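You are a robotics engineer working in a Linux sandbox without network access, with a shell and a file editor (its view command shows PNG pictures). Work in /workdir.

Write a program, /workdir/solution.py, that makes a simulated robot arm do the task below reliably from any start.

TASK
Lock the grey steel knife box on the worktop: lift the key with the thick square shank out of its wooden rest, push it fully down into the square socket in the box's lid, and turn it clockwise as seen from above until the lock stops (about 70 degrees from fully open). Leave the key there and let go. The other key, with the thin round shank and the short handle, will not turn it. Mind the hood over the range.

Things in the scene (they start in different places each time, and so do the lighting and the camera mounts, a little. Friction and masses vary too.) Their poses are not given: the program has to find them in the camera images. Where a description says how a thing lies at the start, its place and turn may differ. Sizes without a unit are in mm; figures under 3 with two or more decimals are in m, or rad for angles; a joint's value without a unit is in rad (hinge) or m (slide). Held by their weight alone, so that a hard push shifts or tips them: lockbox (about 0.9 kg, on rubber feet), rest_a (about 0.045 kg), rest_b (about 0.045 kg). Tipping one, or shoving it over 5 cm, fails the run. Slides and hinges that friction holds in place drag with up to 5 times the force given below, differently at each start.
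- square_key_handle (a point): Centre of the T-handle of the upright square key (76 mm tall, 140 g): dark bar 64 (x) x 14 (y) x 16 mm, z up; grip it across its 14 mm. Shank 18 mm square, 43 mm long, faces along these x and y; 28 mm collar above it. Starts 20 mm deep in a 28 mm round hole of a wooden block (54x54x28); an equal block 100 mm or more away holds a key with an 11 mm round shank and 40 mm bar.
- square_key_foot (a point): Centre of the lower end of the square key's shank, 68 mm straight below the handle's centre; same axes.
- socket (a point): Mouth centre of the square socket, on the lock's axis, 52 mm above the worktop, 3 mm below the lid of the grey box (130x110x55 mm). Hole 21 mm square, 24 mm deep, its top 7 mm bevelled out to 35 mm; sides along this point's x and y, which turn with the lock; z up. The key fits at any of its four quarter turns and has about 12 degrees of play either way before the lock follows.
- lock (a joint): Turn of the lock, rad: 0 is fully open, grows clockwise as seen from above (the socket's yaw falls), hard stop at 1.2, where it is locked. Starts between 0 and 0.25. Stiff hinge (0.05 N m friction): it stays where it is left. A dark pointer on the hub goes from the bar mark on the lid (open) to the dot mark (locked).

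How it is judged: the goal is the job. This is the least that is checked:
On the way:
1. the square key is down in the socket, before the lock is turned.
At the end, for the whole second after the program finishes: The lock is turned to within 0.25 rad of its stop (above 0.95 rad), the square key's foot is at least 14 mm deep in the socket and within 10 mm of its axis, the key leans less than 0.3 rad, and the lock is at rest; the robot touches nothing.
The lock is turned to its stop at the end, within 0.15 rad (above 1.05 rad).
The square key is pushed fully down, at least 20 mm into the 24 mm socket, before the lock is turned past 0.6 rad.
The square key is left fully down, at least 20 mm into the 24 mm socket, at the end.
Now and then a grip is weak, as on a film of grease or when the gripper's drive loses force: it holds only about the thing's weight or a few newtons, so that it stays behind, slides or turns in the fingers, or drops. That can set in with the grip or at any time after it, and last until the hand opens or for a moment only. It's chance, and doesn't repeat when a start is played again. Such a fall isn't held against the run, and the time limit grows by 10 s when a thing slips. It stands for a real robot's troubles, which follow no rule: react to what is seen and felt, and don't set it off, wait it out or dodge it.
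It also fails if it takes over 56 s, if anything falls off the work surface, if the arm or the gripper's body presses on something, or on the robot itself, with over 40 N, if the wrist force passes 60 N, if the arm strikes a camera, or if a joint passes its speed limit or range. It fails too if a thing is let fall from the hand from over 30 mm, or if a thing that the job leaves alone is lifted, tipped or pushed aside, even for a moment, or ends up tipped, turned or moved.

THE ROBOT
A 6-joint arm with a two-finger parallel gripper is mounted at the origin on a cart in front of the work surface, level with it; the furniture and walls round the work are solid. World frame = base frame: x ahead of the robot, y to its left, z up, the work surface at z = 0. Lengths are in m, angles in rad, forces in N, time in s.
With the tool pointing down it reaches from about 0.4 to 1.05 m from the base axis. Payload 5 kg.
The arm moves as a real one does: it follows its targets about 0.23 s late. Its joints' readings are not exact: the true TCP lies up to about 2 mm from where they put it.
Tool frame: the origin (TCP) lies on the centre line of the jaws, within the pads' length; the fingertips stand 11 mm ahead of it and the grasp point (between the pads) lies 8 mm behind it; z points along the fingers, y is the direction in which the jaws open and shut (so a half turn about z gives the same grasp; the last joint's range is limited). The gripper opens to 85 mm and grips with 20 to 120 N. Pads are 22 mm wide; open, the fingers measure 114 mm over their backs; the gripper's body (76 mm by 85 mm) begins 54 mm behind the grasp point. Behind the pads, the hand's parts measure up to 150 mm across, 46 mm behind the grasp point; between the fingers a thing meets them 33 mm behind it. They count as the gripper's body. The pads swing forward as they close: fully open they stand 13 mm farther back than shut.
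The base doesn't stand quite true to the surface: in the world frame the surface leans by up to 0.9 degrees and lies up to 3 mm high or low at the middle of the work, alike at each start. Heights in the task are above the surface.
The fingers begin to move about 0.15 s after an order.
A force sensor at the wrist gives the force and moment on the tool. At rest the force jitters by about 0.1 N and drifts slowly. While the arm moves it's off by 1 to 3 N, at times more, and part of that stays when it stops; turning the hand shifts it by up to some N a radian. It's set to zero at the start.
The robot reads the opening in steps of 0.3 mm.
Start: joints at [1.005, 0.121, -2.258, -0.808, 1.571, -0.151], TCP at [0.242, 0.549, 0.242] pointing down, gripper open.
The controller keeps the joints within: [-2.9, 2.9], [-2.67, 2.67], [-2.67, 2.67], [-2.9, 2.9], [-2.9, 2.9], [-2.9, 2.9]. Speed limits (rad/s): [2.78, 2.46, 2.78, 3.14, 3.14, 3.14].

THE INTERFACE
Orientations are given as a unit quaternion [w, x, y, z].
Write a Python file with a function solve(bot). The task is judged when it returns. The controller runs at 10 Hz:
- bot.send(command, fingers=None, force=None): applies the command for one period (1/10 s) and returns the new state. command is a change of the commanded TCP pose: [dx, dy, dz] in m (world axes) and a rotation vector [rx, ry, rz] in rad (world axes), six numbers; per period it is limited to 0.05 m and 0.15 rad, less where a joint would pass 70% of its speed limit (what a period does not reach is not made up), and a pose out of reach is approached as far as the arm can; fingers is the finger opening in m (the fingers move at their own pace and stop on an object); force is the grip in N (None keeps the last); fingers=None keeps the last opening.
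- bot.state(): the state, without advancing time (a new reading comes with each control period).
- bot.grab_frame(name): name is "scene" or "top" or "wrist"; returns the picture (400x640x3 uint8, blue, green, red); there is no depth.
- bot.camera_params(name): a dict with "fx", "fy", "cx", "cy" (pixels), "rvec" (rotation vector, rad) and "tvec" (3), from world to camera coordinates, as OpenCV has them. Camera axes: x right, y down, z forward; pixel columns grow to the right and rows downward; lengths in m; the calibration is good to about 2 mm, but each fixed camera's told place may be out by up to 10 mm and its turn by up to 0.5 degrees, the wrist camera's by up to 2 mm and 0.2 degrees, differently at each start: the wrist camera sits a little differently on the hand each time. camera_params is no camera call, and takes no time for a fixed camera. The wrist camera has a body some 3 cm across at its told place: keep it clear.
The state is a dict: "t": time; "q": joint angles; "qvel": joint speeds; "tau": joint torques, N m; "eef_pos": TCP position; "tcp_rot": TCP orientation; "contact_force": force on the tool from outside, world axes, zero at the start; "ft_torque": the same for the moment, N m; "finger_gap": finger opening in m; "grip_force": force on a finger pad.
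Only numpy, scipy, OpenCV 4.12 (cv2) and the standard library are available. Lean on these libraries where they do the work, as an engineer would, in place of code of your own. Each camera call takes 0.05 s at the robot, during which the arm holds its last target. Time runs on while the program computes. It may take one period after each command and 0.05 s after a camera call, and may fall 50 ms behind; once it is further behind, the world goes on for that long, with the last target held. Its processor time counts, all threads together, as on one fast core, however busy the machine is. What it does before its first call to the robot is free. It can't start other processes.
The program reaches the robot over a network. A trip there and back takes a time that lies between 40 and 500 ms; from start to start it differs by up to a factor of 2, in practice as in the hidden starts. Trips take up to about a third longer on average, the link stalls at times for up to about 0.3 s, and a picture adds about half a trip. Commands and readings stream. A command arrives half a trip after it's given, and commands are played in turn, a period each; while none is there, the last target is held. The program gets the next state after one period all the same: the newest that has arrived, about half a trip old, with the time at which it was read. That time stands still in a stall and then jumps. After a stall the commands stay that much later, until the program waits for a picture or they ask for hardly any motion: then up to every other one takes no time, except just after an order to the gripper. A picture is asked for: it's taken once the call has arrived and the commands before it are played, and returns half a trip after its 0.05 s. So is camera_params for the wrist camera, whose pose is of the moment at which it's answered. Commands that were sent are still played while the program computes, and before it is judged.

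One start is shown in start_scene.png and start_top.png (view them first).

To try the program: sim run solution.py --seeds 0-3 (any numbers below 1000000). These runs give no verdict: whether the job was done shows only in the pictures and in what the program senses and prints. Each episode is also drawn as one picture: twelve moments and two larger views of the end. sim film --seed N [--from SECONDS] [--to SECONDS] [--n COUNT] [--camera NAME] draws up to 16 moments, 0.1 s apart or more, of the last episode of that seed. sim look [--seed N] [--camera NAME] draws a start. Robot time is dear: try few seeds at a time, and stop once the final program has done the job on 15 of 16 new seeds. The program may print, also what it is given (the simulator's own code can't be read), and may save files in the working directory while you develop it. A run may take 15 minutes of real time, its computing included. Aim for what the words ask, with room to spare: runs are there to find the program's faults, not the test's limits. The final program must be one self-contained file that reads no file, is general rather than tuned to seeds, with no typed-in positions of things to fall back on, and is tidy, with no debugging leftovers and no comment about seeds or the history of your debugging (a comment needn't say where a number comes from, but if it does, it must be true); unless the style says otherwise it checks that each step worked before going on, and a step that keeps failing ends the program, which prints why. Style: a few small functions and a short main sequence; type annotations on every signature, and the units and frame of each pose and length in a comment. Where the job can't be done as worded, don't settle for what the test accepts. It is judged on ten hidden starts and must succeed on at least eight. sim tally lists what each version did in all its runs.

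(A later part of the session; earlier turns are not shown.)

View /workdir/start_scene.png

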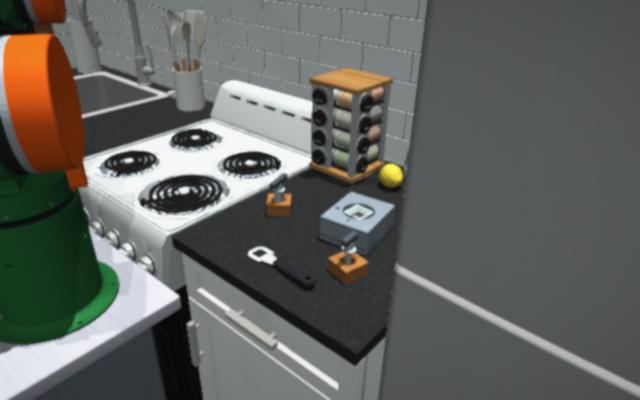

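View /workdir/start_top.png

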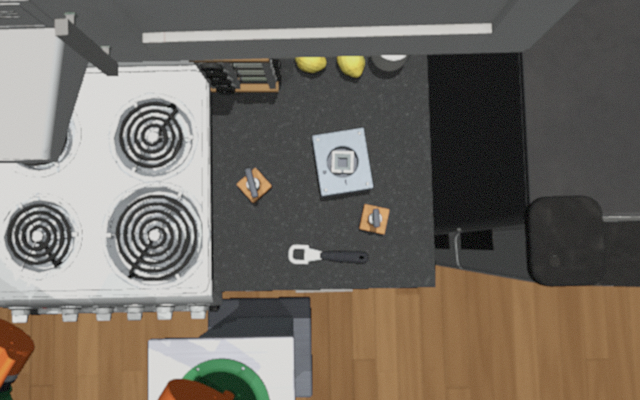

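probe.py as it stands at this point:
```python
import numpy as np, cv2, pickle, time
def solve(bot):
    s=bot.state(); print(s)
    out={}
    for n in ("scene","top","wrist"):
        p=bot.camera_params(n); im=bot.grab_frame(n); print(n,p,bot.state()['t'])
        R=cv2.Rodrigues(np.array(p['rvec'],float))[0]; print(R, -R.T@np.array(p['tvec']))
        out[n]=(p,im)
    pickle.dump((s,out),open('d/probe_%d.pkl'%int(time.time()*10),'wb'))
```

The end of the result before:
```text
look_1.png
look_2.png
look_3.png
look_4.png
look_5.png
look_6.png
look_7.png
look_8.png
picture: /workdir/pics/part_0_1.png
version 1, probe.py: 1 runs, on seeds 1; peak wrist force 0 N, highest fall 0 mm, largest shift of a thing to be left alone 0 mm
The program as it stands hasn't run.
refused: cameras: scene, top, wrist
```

```bash
cd /workdir; cat > t1.py <<'E'
import cv2,numpy as np,pickle,glob
s,o=pickle.load(open(glob.glob('d/probe*')[0],'rb'))
def bp(n,uv,z):
    p=o[n][0];R=cv2.Rodrigues(p['rvec'])[0];C=-R.T@p['tvec'];d=R.T@np.array([(uv[0]-p['cx'])/p['fx'],(uv[1]-p['cy'])/p['fy'],1]);return C+d*(z-C[2])/d[2]
for uv,z in [((200,288),0),((424,286),0),((419,55),0),((278,183),.028),((351,207),.028),((309,116),.055),((230,86),0),((395,183),.03),((402,202),.03),((238,234),.03),((525,200),.6),((525,200),.8),((300,52),.5),((50,160),.6)]: print(uv,bp('top',uv,z).round(3))
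for uv,z in [((390,262),0),((405,0),0.4),((350,362),0),((295,75),.25)]: print(uv,bp('scene',uv,z).round(3))
cv2.imwrite('d/m.png',cv2.resize(o['top'][1][30:300,170:560],None,fx=3,fy=3,interpolation=cv2.INTER_CUBIC))
E
python t1.py
```

View /workdir/d/m.png

View /workdir/pics/part_0_1.png

```text
(200, 288) [0.251 0.025 0.   ]
(424, 286) [ 0.245 -0.458  0.   ]
(419, 55) [ 0.752 -0.462  0.   ]
(278, 183) [ 0.471 -0.147  0.028]
(351, 207) [ 0.418 -0.302  0.028]
(309, 116) [ 0.61  -0.215  0.055]
(230, 86) [ 0.689 -0.044  0.   ]
(395, 183) [ 0.467 -0.397  0.03 ]
(402, 202) [ 0.426 -0.41   0.03 ]
(238, 234) [ 0.365 -0.061  0.03 ]
(525, 200) [ 0.4   -0.473  0.6  ]
(525, 200) [ 0.391 -0.402  0.8  ]
(300, 52) [ 0.618 -0.198  0.5  ]
(50, 160) [0.46 0.11 0.6 ]
(390, 262) [ 0.481 -0.41   0.   ]
(405, 0) [ 0.915 -0.154  0.4  ]
(350, 362) [ 0.24  -0.486  0.   ]
(295, 75) [ 0.661 -0.023  0.25 ]
```

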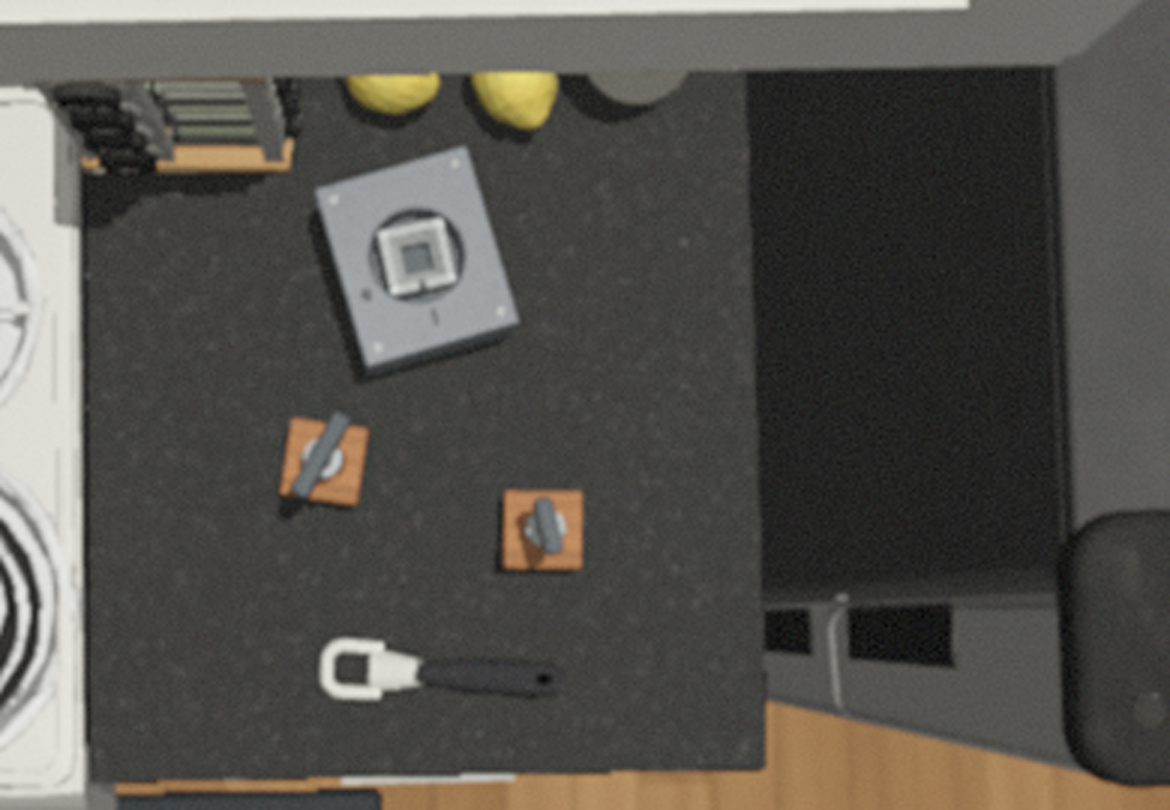

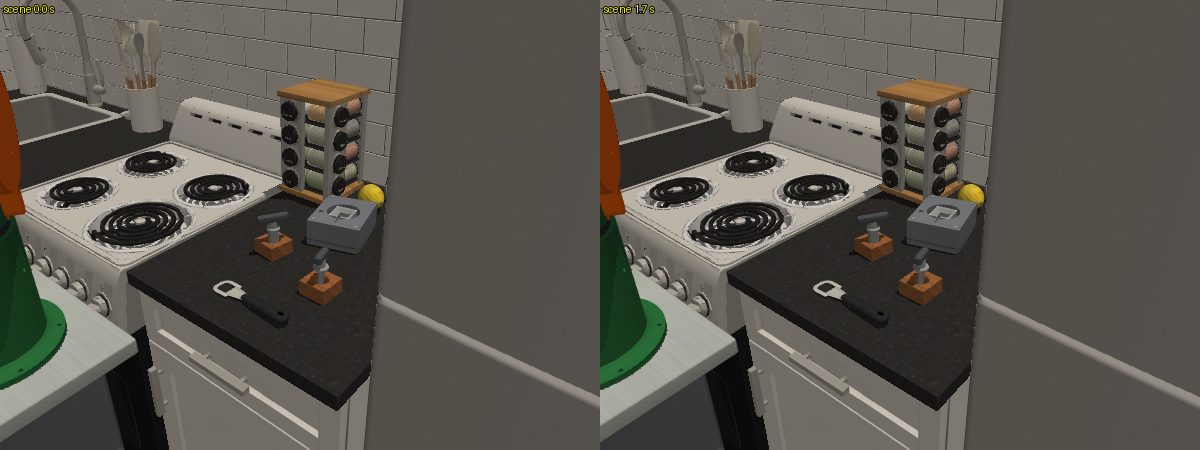

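```bash
cd /workdir; cat > probe.py <<'E'
import numpy as np, cv2, pickle, time
from scipy.spatial.transform import Rotation as Ro
def solve(bot):
    log=[];pics=[]
    s=bot.state()
    cp=np.array(s['eef_pos']); cr=Ro.from_quat(np.roll(s['tcp_rot'],-1))
    def send(d,**k):
        s=bot.send(d,**k); log.append((s,cp.copy())); return s
    def go(p,yaw,tilt=0,v=0.25,w=0.9,**k):
        nonlocal cp,cr
        R=Ro.from_euler('z',yaw)*Ro.from_euler('y',tilt)*Ro.from_euler('x',np.pi)
        d=np.array(p)-cp; r=(R*cr.inv()).as_rotvec()
        n=int(np.ceil(15*max(np.linalg.norm(d)/v,np.linalg.norm(r)/w)))+1
        u=np.linspace(0,1,n+1);u=u*u*(3-2*u)
        for f in np.diff(u):
            cp=cp+d*f; send(np.r_[d*f,r*f],**k)
        cr=R
    def wait(n,**k):
        for _ in range(n): send(np.zeros(6),**k)
    def pic(tag,n='wrist'):
        wait(6); im=bot.grab_frame(n); p=bot.camera_params(n); s=send(np.zeros(6)); pics.append((tag,im,p,s))
        print(tag,round(s['t'],2),(s['eef_pos']-cp).round(4),s['q'].round(2),s['contact_force'].round(2),s['ft_torque'].round(3),s['finger_gap'])
    pic('start'); pic('top','top')
    go([0.38,0.25,0.2],0.6,fingers=0.045); go([0.45,-0.05,0.2],0.0)
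    go([0.45,-0.2,0.2],0.0); pic('ov'); pic('top2','top'); pic('sc','scene')
    go([0.471,-0.147,0.14],-0.5); pic('key')
    go([0.471,-0.147,0.11],-0.5); pic('key2')
    go([0.471,-0.147,0.14],0.8); pic('key3')
    go([0.418,-0.302,0.14],0); pic('other')
    go([0.58,-0.215,0.14],0.3); pic('box'); pic('sc2','scene')
    go([0.58,-0.215,0.14],1.3); pic('box2')
    go([0.5,-0.2,0.2],0,-0.9); pic('fw')
    go([0.5,-0.2,0.25],0,-1.3); pic('fw2')
    pickle.dump((log,pics),open('d/ex1.pkl','wb'))
E
sim run probe.py --seeds 1; python -c "
import pickle,cv2,numpy as np
l,p=pickle.load(open('d/ex1.pkl','rb'))
I=[x[1] for x in p[1:]]
cv2.imwrite('d/m.png',np.vstack([np.hstack(I[i:i+3]) for i in (0,3,6,9)]))"
```

View /workdir/d/m.png

```text
seed 1: ran (30.31 s)
  peaks (forces smoothed over 0.04 s; joint_speed as a share of its limit): {'wrist_N': 0.95, 'joint_speed': 0.36}
  printed:
    start 0.85 [0. 0. 0.] [ 1.    0.12 -2.26 -0.81  1.57 -0.15] [-0.03  0.05  0.16] [ 0.007  0.001 -0.014] 0.08526399999999999
    top 1.67 [0. 0. 0.] [ 1.    0.12 -2.26 -0.81  1.57 -0.15] [ 0.08 -0.03  0.05] [-0.013 -0.001 -0.008] 0.08526399999999999
    ov 7.74 [0.0121 0.0054 0.0058] [-0.58 -0.01 -2.53 -0.94  1.57 -0.58] [-2.48 -0.08  0.29] [ 0.     0.    -0.003] 0.044968
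    top2 8.56 [0.0121 0.0052 0.0058] [-0.58 -0.01 -2.53 -0.94  1.57 -0.58] [-2.49 -0.25  0.05] [ 0.004  0.003 -0.026] 0.044968
    sc 9.39 [0.0121 0.0052 0.0058] [-0.58 -0.01 -2.53 -0.94  1.57 -0.58] [-2.49  0.04  0.11] [ 0.008  0.006 -0.022] 0.044968
    key 11.26 [0.0123 0.0049 0.0065] [-0.47  0.22 -2.55 -1.19  1.57  0.03] [-3.16  0.67  0.2 ] [ 0.017 -0.006 -0.022] 0.044968
    key2 12.43 [0.0123 0.0051 0.0065] [-0.47  0.34 -2.55 -1.32  1.57  0.03] [-3.43  0.49  0.3 ] [ 0.002  0.02  -0.035] 0.044968
    key3 15.53 [0.0121 0.0052 0.0058] [-0.46  0.23 -2.55 -1.21  1.56 -1.26] [-0.67 -0.36 -0.18] [0.003 0.001 0.011] 0.044968
    other 17.98 [0.0121 0.0053 0.0057] [-0.77  0.25 -2.5  -1.18  1.56 -0.77] [-2.48  0.05  0.13] [ 0.005 -0.    -0.027] 0.044968
    box 20.15 [0.0119 0.0051 0.0057] [-0.48  0.41 -2.23 -1.06  1.56 -0.78] [-2.14 -0.55 -0.08] [-0.007  0.002 -0.004] 0.044968
    sc2 20.98 [0.0121 0.0052 0.0058] [-0.48  0.41 -2.22 -1.06  1.56 -0.78] [-2.04 -0.45  0.07] [-0.004 -0.007 -0.014] 0.044968
    box2 23.65 [0.0121 0.0053 0.0058] [-0.48  0.41 -2.23 -1.08  1.56 -1.78] [0.16 0.24 0.1 ] [ 0.012 -0.004  0.   ] 0.044968
    fw 27.3 [0.0121 0.0052 0.0058] [-0.75  1.07 -2.5  -2.74  2.13 -0.53] [-3.35 -0.15 -1.58] [ 0.022  0.55  -0.026] 0.044968
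    fw2 28.96 [ 0.0434 -0.0278  0.0256] [-0.83  1.15 -2.24 -2.9   2.38 -0.36] [-3.22 -0.15 -2.24] [-0.018  0.646 -0.024] 0.044968
seed 1 drawn, picture: /workdir/pics/film_2_1.png
1 run
```

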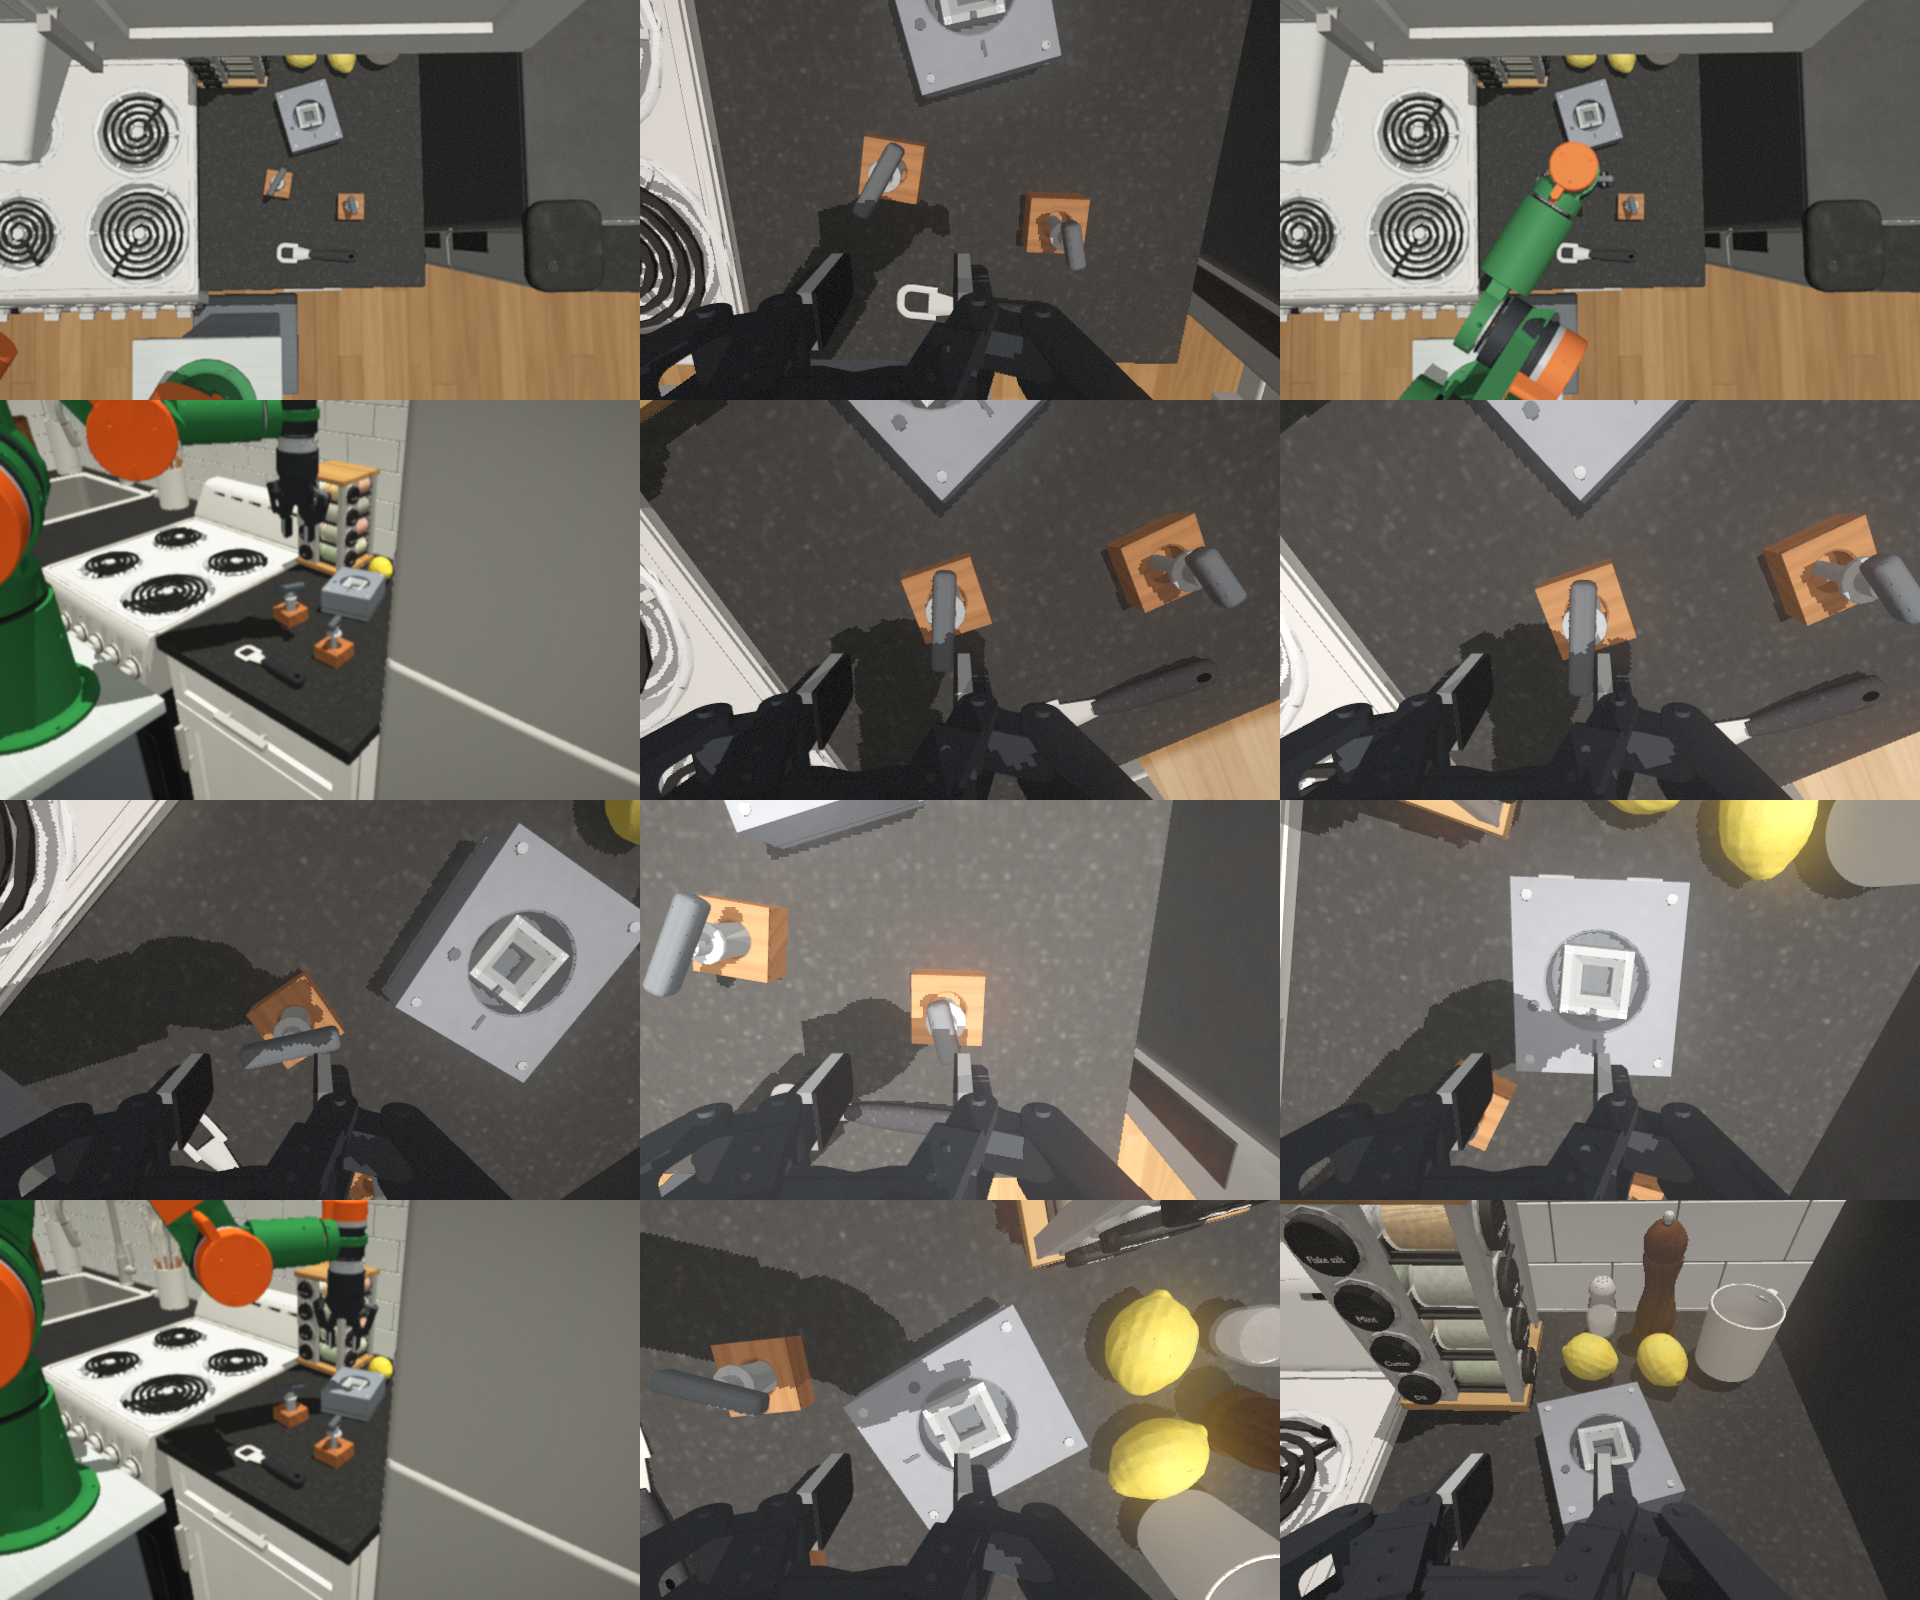

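```bash
cd /workdir; cat > t2.py <<'E'
import pickle,cv2,numpy as np
from scipy.spatial.transform import Rotation as Ro
from scipy.optimize import least_squares
np.set_printoptions(suppress=True,precision=4,linewidth=150)
l,p=pickle.load(open('d/ex1.pkl','rb'))
for tag,im,c,s in p:
    if c['fx']>400: continue
    R=cv2.Rodrigues(c['rvec'])[0];C=-R.T@c['tvec'];T=Ro.from_quat(np.roll(s['tcp_rot'],-1)).as_matrix()
    print(tag,T.T@(C-s['eef_pos']),Ro.from_matrix(T.T@R.T).as_rotvec())
Q=np.array([s['q'] for s,_ in l]);P=np.array([s['eef_pos'] for s,_ in l]);print(Q.min(0),Q.max(0))
def fk(x,q):
    d1,a2,a3,d4,d5,d6=x
    q1,q2,q3,q4,q5,q6=q.T
    a=q2-q3;b=a+q4
    r=a2*np.sin(q2)+a3*np.sin(a)+d5*np.sin(b)+d6*np.sin(q5)*np.cos(b)
    z=d1+a2*np.cos(q2)+a3*np.cos(a)+d5*np.cos(b)-d6*np.sin(q5)*np.sin(b)
    y=d4+d6*np.cos(q5)*SG
    return np.c_[r*np.cos(q1)-y*np.sin(q1),r*np.sin(q1)+y*np.cos(q1),z]
for SG in(1,-1):
    r=least_squares(lambda x:(fk(x,Q)-P).ravel(),[.2,.5,.5,.1,.1,.3]);print(r.x,np.abs(r.fun).max())
for s,c in l[10:70:3]: print(round(s['t'],2),s['q'],s['eef_pos']-c)
d={x[0]:x[1] for x in p}
z=lambda im,x,y:cv2.resize(im[y:y+200,x:x+200],None,fx=3,fy=3,interpolation=cv2.INTER_CUBIC)
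cv2.imwrite('d/m.png',np.vstack([np.hstack([z(d['key2'],200,130),z(d['key3'],200,130),z(d['other'],0,60)]),np.hstack([z(d['key3'],425,60),z(d['box'],220,80),z(d['box2'],0,80)])]))
cv2.imwrite('d/m2.png',p[-1][1])
E
python t2.py
```

View /workdir/d/m.png

View /workdir/pics/film_2_1.png

```text
start [ 0.0667  0.0229 -0.1305] [-0.2116 -0.2112  1.5599]
ov [ 0.0667  0.0228 -0.1307] [-0.2115 -0.2109  1.5597]
key [ 0.0668  0.023  -0.1307] [-0.2114 -0.211   1.5598]
key2 [ 0.0669  0.0229 -0.1316] [-0.2101 -0.2098  1.56  ]
key3 [ 0.0667  0.0229 -0.1305] [-0.2115 -0.2112  1.5599]
other [ 0.0667  0.0228 -0.1306] [-0.2116 -0.2111  1.5597]
box [ 0.0666  0.023  -0.1306] [-0.2115 -0.2112  1.5601]
box2 [ 0.0667  0.023  -0.1306] [-0.2116 -0.2112  1.56  ]
fw [ 0.0667  0.0229 -0.1305] [-0.2116 -0.2112  1.5598]
fw2 [ 0.0666  0.0229 -0.1305] [-0.2116 -0.2115  1.5599]
[-0.8349 -0.1818 -2.6719 -2.8988  1.5594 -1.7807] [ 1.0049  1.162  -2.2247 -0.8083  2.3796  0.0335]
[-0.1407  0.3905  0.186   0.0993  0.3759 -0.1001] 0.13027413333004384
[0.3491 0.4156 0.4133 0.0903 0.2575 0.2205] 1.8686929781353e-10
1.24 [ 1.0049  0.1213 -2.2581 -0.8083  1.5708 -0.1511] [-0. -0.  0.]
1.67 [ 1.0049  0.1212 -2.2581 -0.8083  1.5708 -0.1511] [0. 0. 0.]
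1.96 [ 1.0032  0.1204 -2.2588 -0.8096  1.5708 -0.1511] [-0.0067  0.0161  0.0028]
2.27 [ 0.9676  0.0925 -2.3029 -0.8245  1.5708 -0.1456] [-0.0166  0.0361  0.0051]
2.56 [ 0.8942  0.042  -2.3787 -0.8506  1.5708 -0.1403] [-0.0235  0.0524  0.008 ]
2.87 [ 0.7799 -0.0203 -2.4736 -0.8831  1.5708 -0.1422] [-0.0252  0.0564  0.0085]
3.17 [ 0.646  -0.0724 -2.556  -0.914   1.5708 -0.1594] [-0.0233  0.0521  0.0081]
3.47 [ 0.5151 -0.1015 -2.6133 -0.9423  1.5708 -0.1847] [-0.0173  0.0382  0.006 ]
3.77 [ 0.4189 -0.1085 -2.6428 -0.9643  1.5708 -0.2072] [-0.007   0.015   0.0026]
4.07 [ 0.3825 -0.1084 -2.6511 -0.9724  1.5708 -0.2171] [-0.0045  0.0183  0.0005]
4.36 [ 0.3297 -0.1279 -2.6668 -0.967   1.5708 -0.2248] [-0.0094  0.0422  0.    ]
4.67 [ 0.2166 -0.1609 -2.6715 -0.9356  1.5708 -0.2389] [-0.0055  0.059   0.004 ]
4.96 [ 0.0751 -0.1803 -2.6719 -0.9131  1.5701 -0.2585] [-0.0019  0.0667  0.0065]
5.26 [-0.0764 -0.1765 -2.6686 -0.9104  1.5698 -0.2781] [-0.0014  0.0599  0.0058]
5.57 [-0.2038 -0.1454 -2.6456 -0.9176  1.5696 -0.289 ] [0.003  0.0403 0.0056]
5.87 [-0.2742 -0.1151 -2.6219 -0.9242  1.569  -0.2912] [0.0097 0.0176 0.0056]
6.17 [-0.3077 -0.1052 -2.6136 -0.9266  1.5686 -0.3123] [0.0118 0.0426 0.0059]
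6.47 [-0.3984 -0.0833 -2.595  -0.9306  1.5675 -0.3989] [0.0125 0.0574 0.0061]
6.76 [-0.5041 -0.0437 -2.5604 -0.9355  1.5663 -0.5023] [0.0124 0.0434 0.0059]
7.07 [-0.5682 -0.0107 -2.5305 -0.9377  1.5656 -0.5664] [0.0121 0.0108 0.0053]
```

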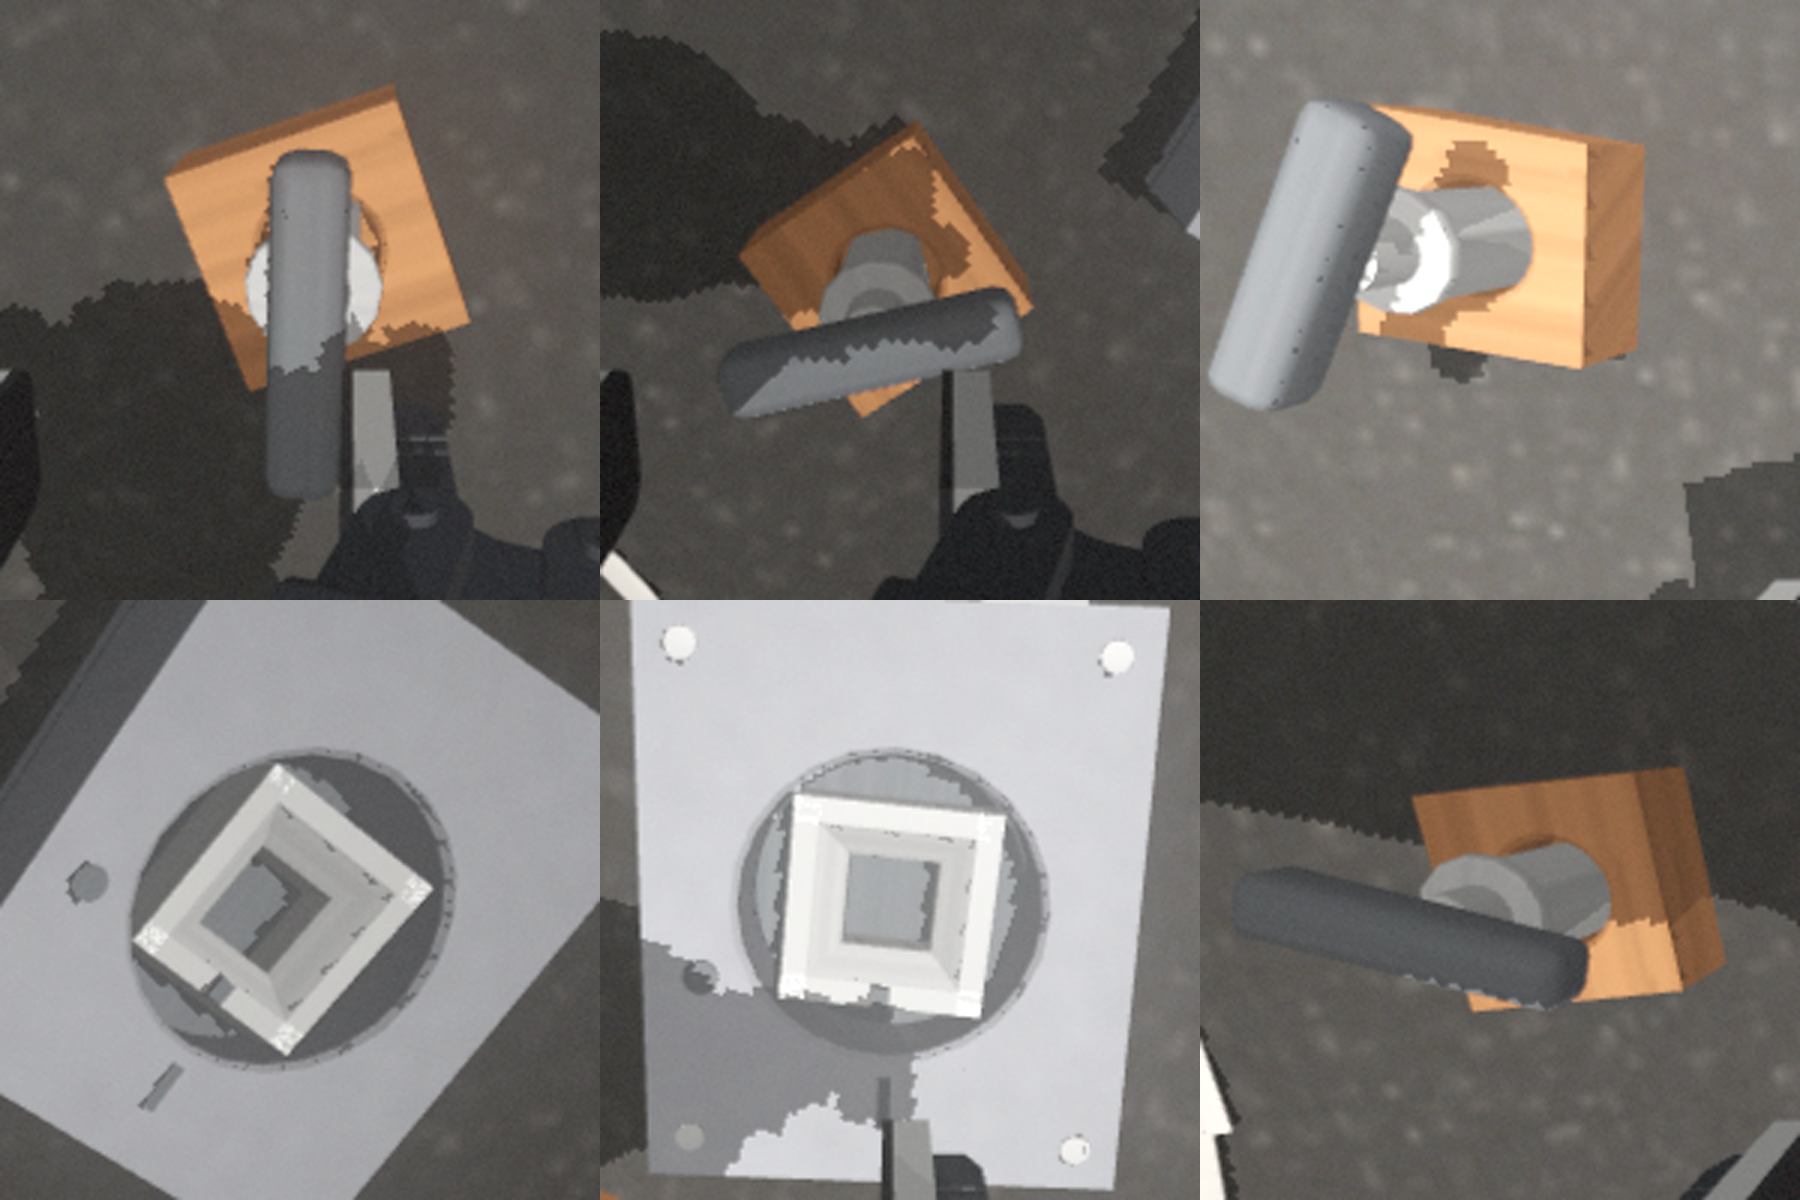

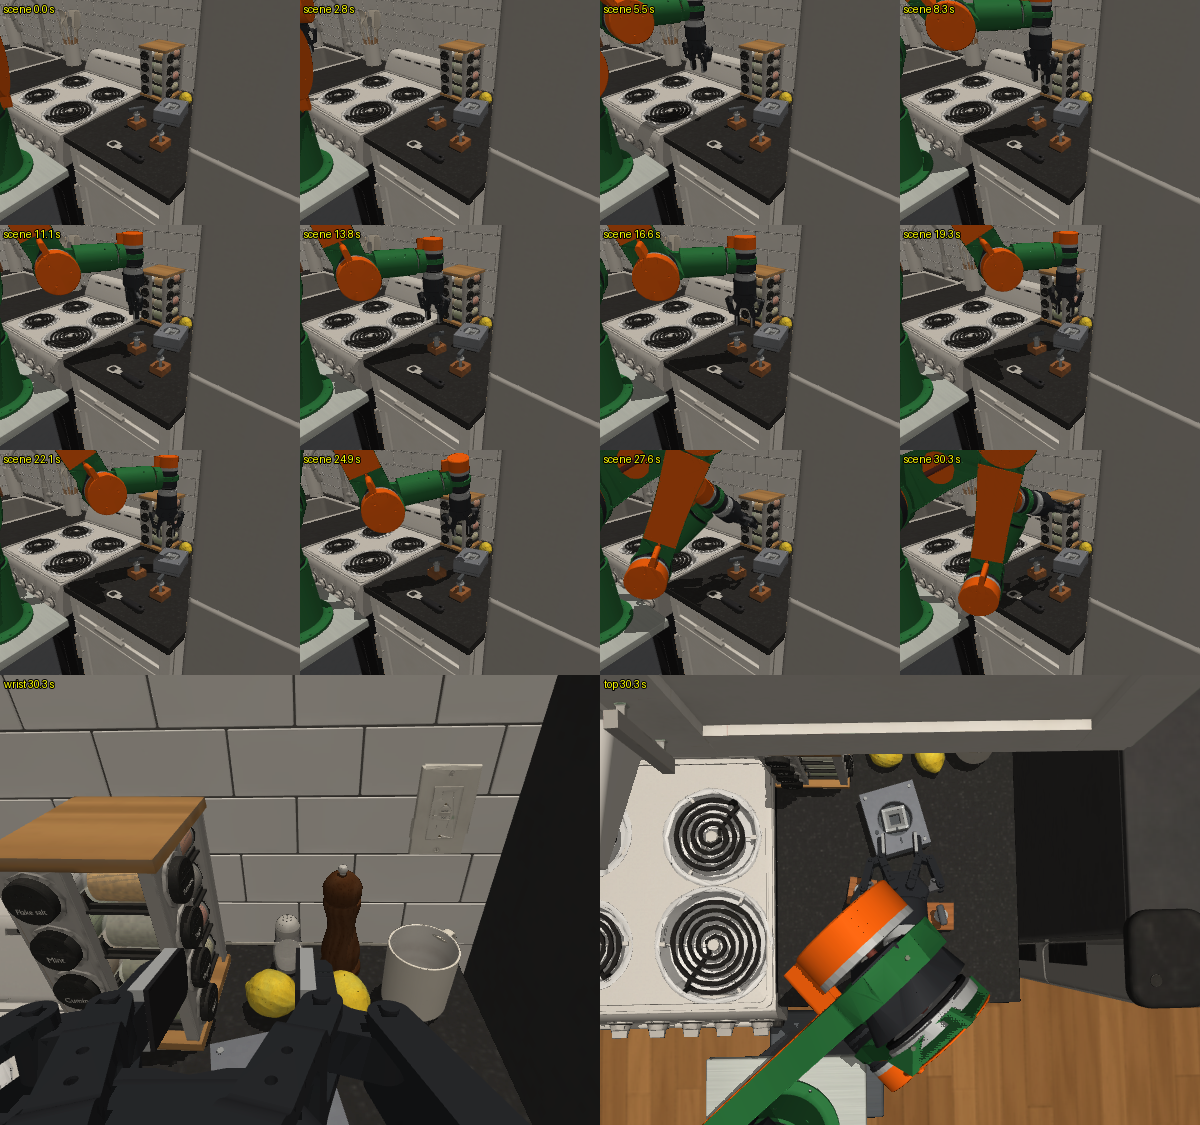

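```bash
cd /workdir; mkdir -p d/top; time (for s in $(seq 1 48); do f=$(sim look --seed $s --camera top | awk '{print $2}'); mv $f d/top/$s.png; done); cat > t3.py <<'E'
import pickle,cv2,numpy as np
l,p=pickle.load(open('d/ex1.pkl','rb'))
_,ref,c,_=p[1]
K=np.array([[c['fx'],0,c['cx']],[0,c['fy'],c['cy']],[0,0,1]])
R=cv2.Rodrigues(c['rvec'])[0];C=-R.T@c['tvec']
sift=cv2.SIFT_create(contrastThreshold=0.02)
m=np.zeros((400,640),np.uint8);m[70:300,70:205]=255;m[235:295,205:435]=255
k0,d0=sift.detectAndCompute(ref,m)
cams={};out=[]
for s in range(1,49):
    im=cv2.imread(f'd/top/{s}.png');k,d=sift.detectAndCompute(im,None)
    mm=[a for a,b in cv2.BFMatcher().knnMatch(d0,d,k=2) if a.distance<.8*b.distance]
    A,inl=cv2.estimateAffinePartial2D(np.float32([k[a.trainIdx].pt for a in mm]),np.float32([k0[a.queryIdx].pt for a in mm]),ransacReprojThreshold=2)
    w=cv2.warpAffine(im,A,(640,400));cv2.imwrite(f'd/top/w{s}.png',w)
    w=w.copy()
    a=np.linspace(-1.2,.2,50);P=np.c_[.448*np.cos(a),.448*np.sin(a),a*0+.05]
    cv2.polylines(w,[cv2.projectPoints(P,c['rvec'],c['tvec'],K,None)[0].astype(np.int32)],False,(0,255,0))
    w=w[50:290,195:435].copy();cv2.putText(w,str(s),(3,235),0,.5,(0,255,255));out.append(w)
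cv2.imwrite('d/m.png',np.vstack([np.hstack(out[i:i+8]) for i in range(0,48,8)]))
E
python t3.py
```

View /workdir/d/m.png

```text

real	1m20.771s
user	0m1.104s
sys	0m0.273s
```

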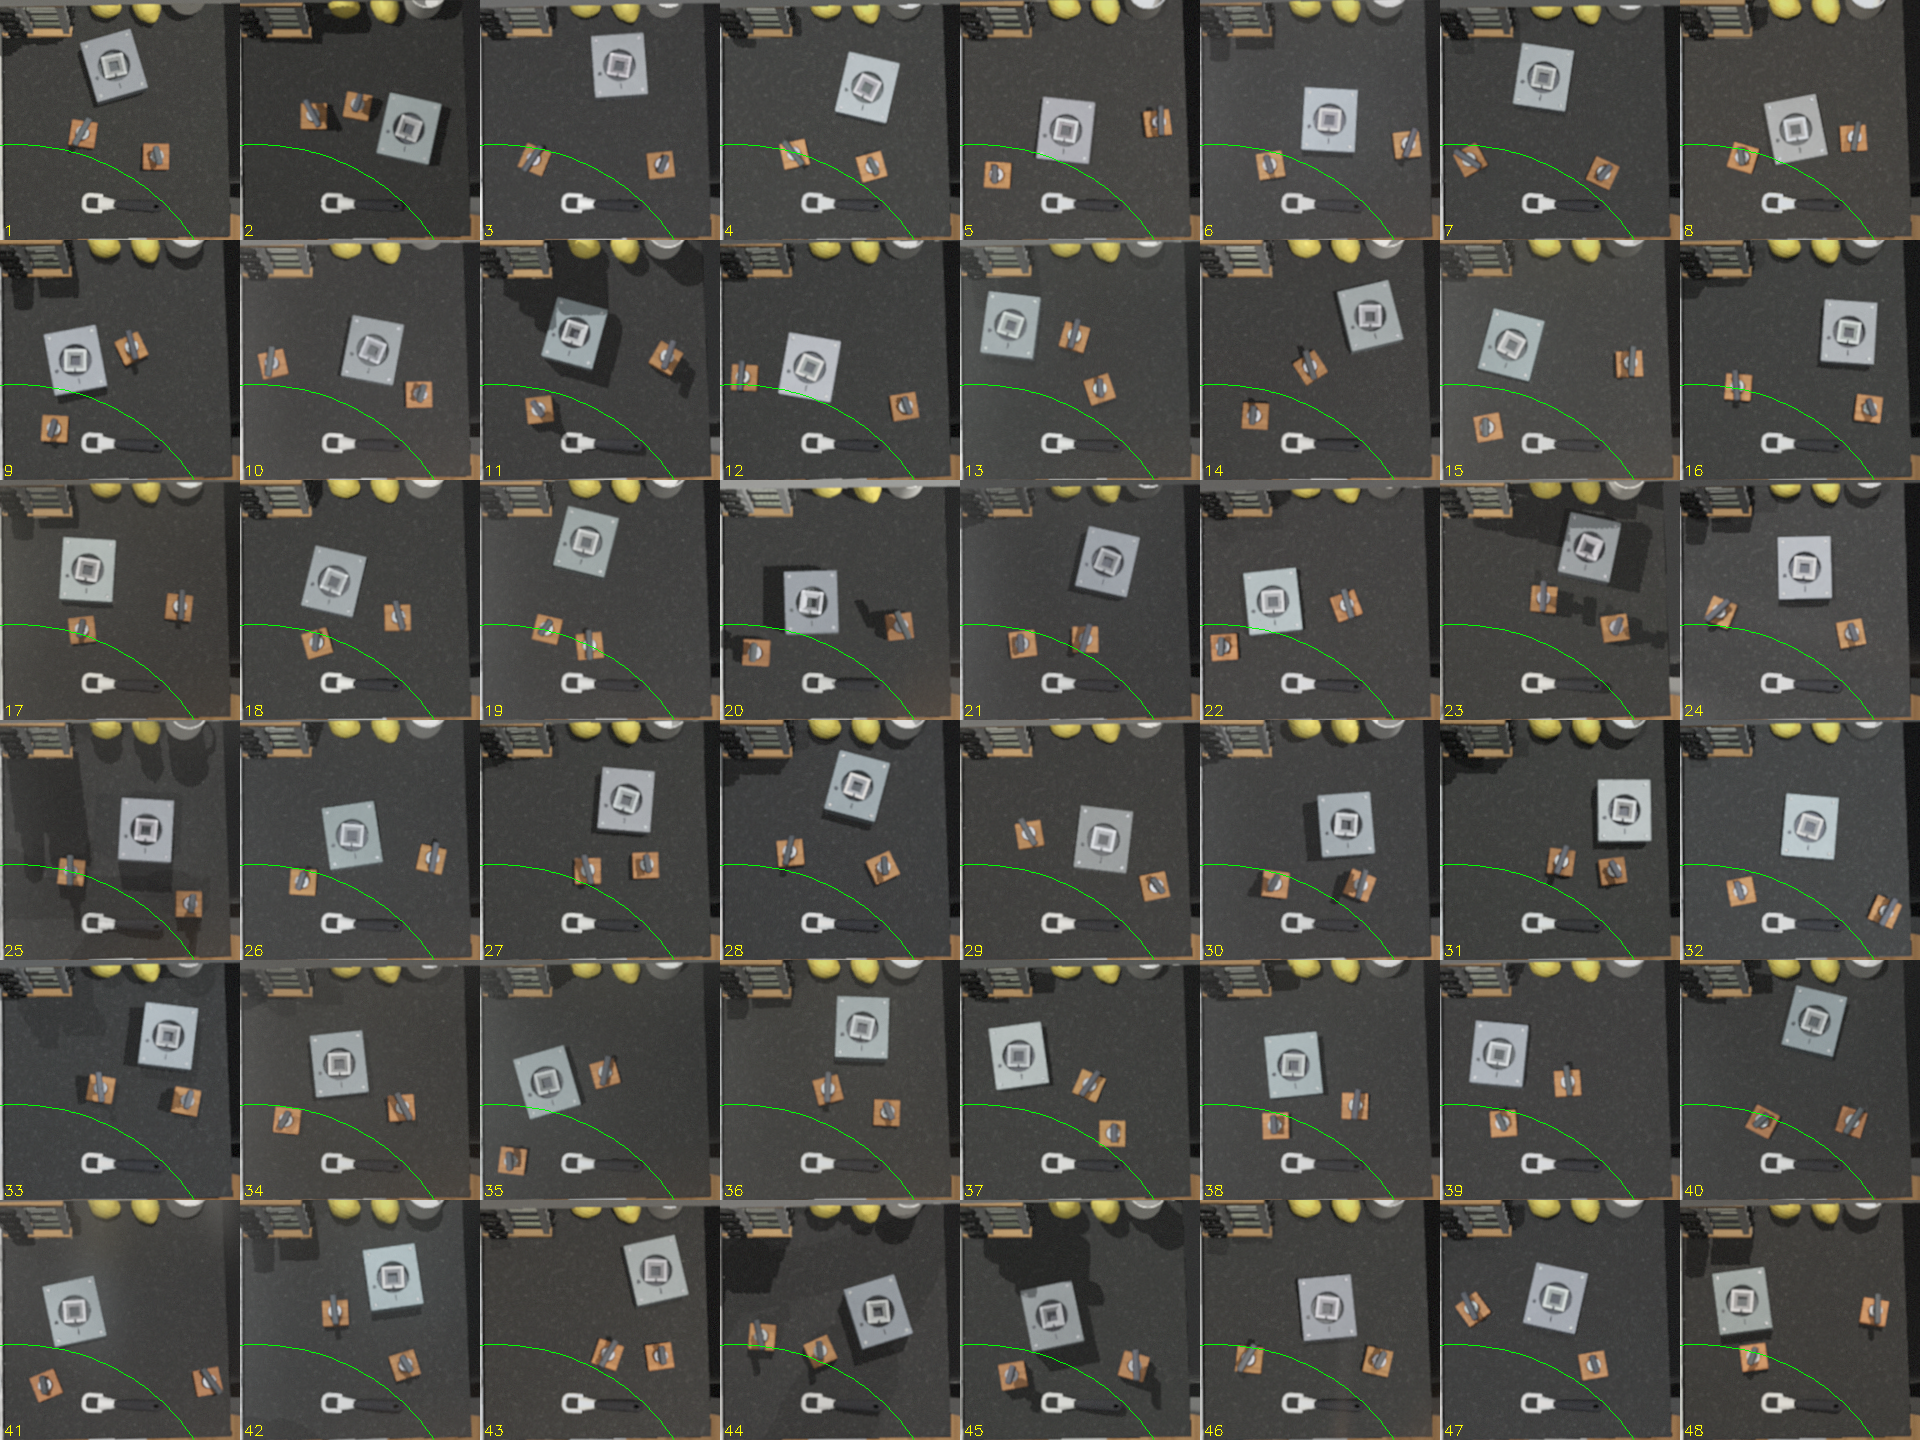

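```bash
cd /workdir; cat > t4.py <<'E'
import pickle,cv2,numpy as np
np.set_printoptions(suppress=True,precision=4,linewidth=150)
l,p=pickle.load(open('d/ex1.pkl','rb'));d={x[0]:x for x in p}
def ray(n,uv):
    c=d[n][2];R=cv2.Rodrigues(c['rvec'])[0];return -R.T@c['tvec'],R.T@np.array([(uv[0]-c['cx'])/c['fx'],(uv[1]-c['cy'])/c['fy'],1])
def bp(n,uv,v,ax=2):
    C,r=ray(n,uv);return C+r*(v-C[ax])/r[ax]
print('wall',bp('fw',(395,100),0),bp('fw',(490,125),0),'fridge',bp('fw',(590,0),.895,0),bp('fw',(520,90),.895,0),'edge',bp('fw',(560,260),0))
print('rack',bp('fw',(250,207),0),bp('fw',(125,208),0),bp('fw',(262,125),0.0),bp('box2',(393,66),0.0),bp('box',(228,38),0))
def plan(n,c0,z,h=.08,px=.0002):
    c=d[n][2];g=np.arange(-h,h,px);X,Y=np.meshgrid(-g,-g,indexing='ij');P=np.stack([X+c0[0],Y+c0[1],X*0+z],-1)
    R=cv2.Rodrigues(c['rvec'])[0];Q=P@R.T+c['tvec'];return cv2.remap(d[n][1],np.float32(Q[...,0]/Q[...,2]*c['fx']+c['cx']),np.float32(Q[...,1]/Q[...,2]*c['fy']+c['cy']),cv2.INTER_CUBIC)
a=np.hstack([plan('box',(.61,-.215),.052),plan('key3',(.61,-.215),.052)])
def ch(n):
    f=np.log(cv2.GaussianBlur(d[n][1].astype(np.float32),(0,0),1)+8);return cv2.cvtColor(np.uint8(np.clip(128+(f[...,0]-f[...,2])*700,0,255)),8)
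b=np.hstack([ch('key2')[:,:533],ch('key3')[:,:533],ch('other')[:,:534]])
cv2.imwrite('d/m.png',np.vstack([a[:800,:1600],b]))
E
python t4.py
```

View /workdir/d/m.png

```text
wall [ 0.9012 -0.3375  0.    ] [ 0.844 -0.468  0.   ] fridge [ 0.895  -0.542   0.1475] [ 0.895  -0.5181  0.0226] edge [ 0.6264 -0.4816  0.    ]
rack [ 0.697  -0.1362  0.    ] [0.6954 0.0142 0.    ] [ 0.8437 -0.1369  0.    ] [ 0.6943 -0.1361  0.    ] [ 0.6914 -0.1354  0.    ]
```

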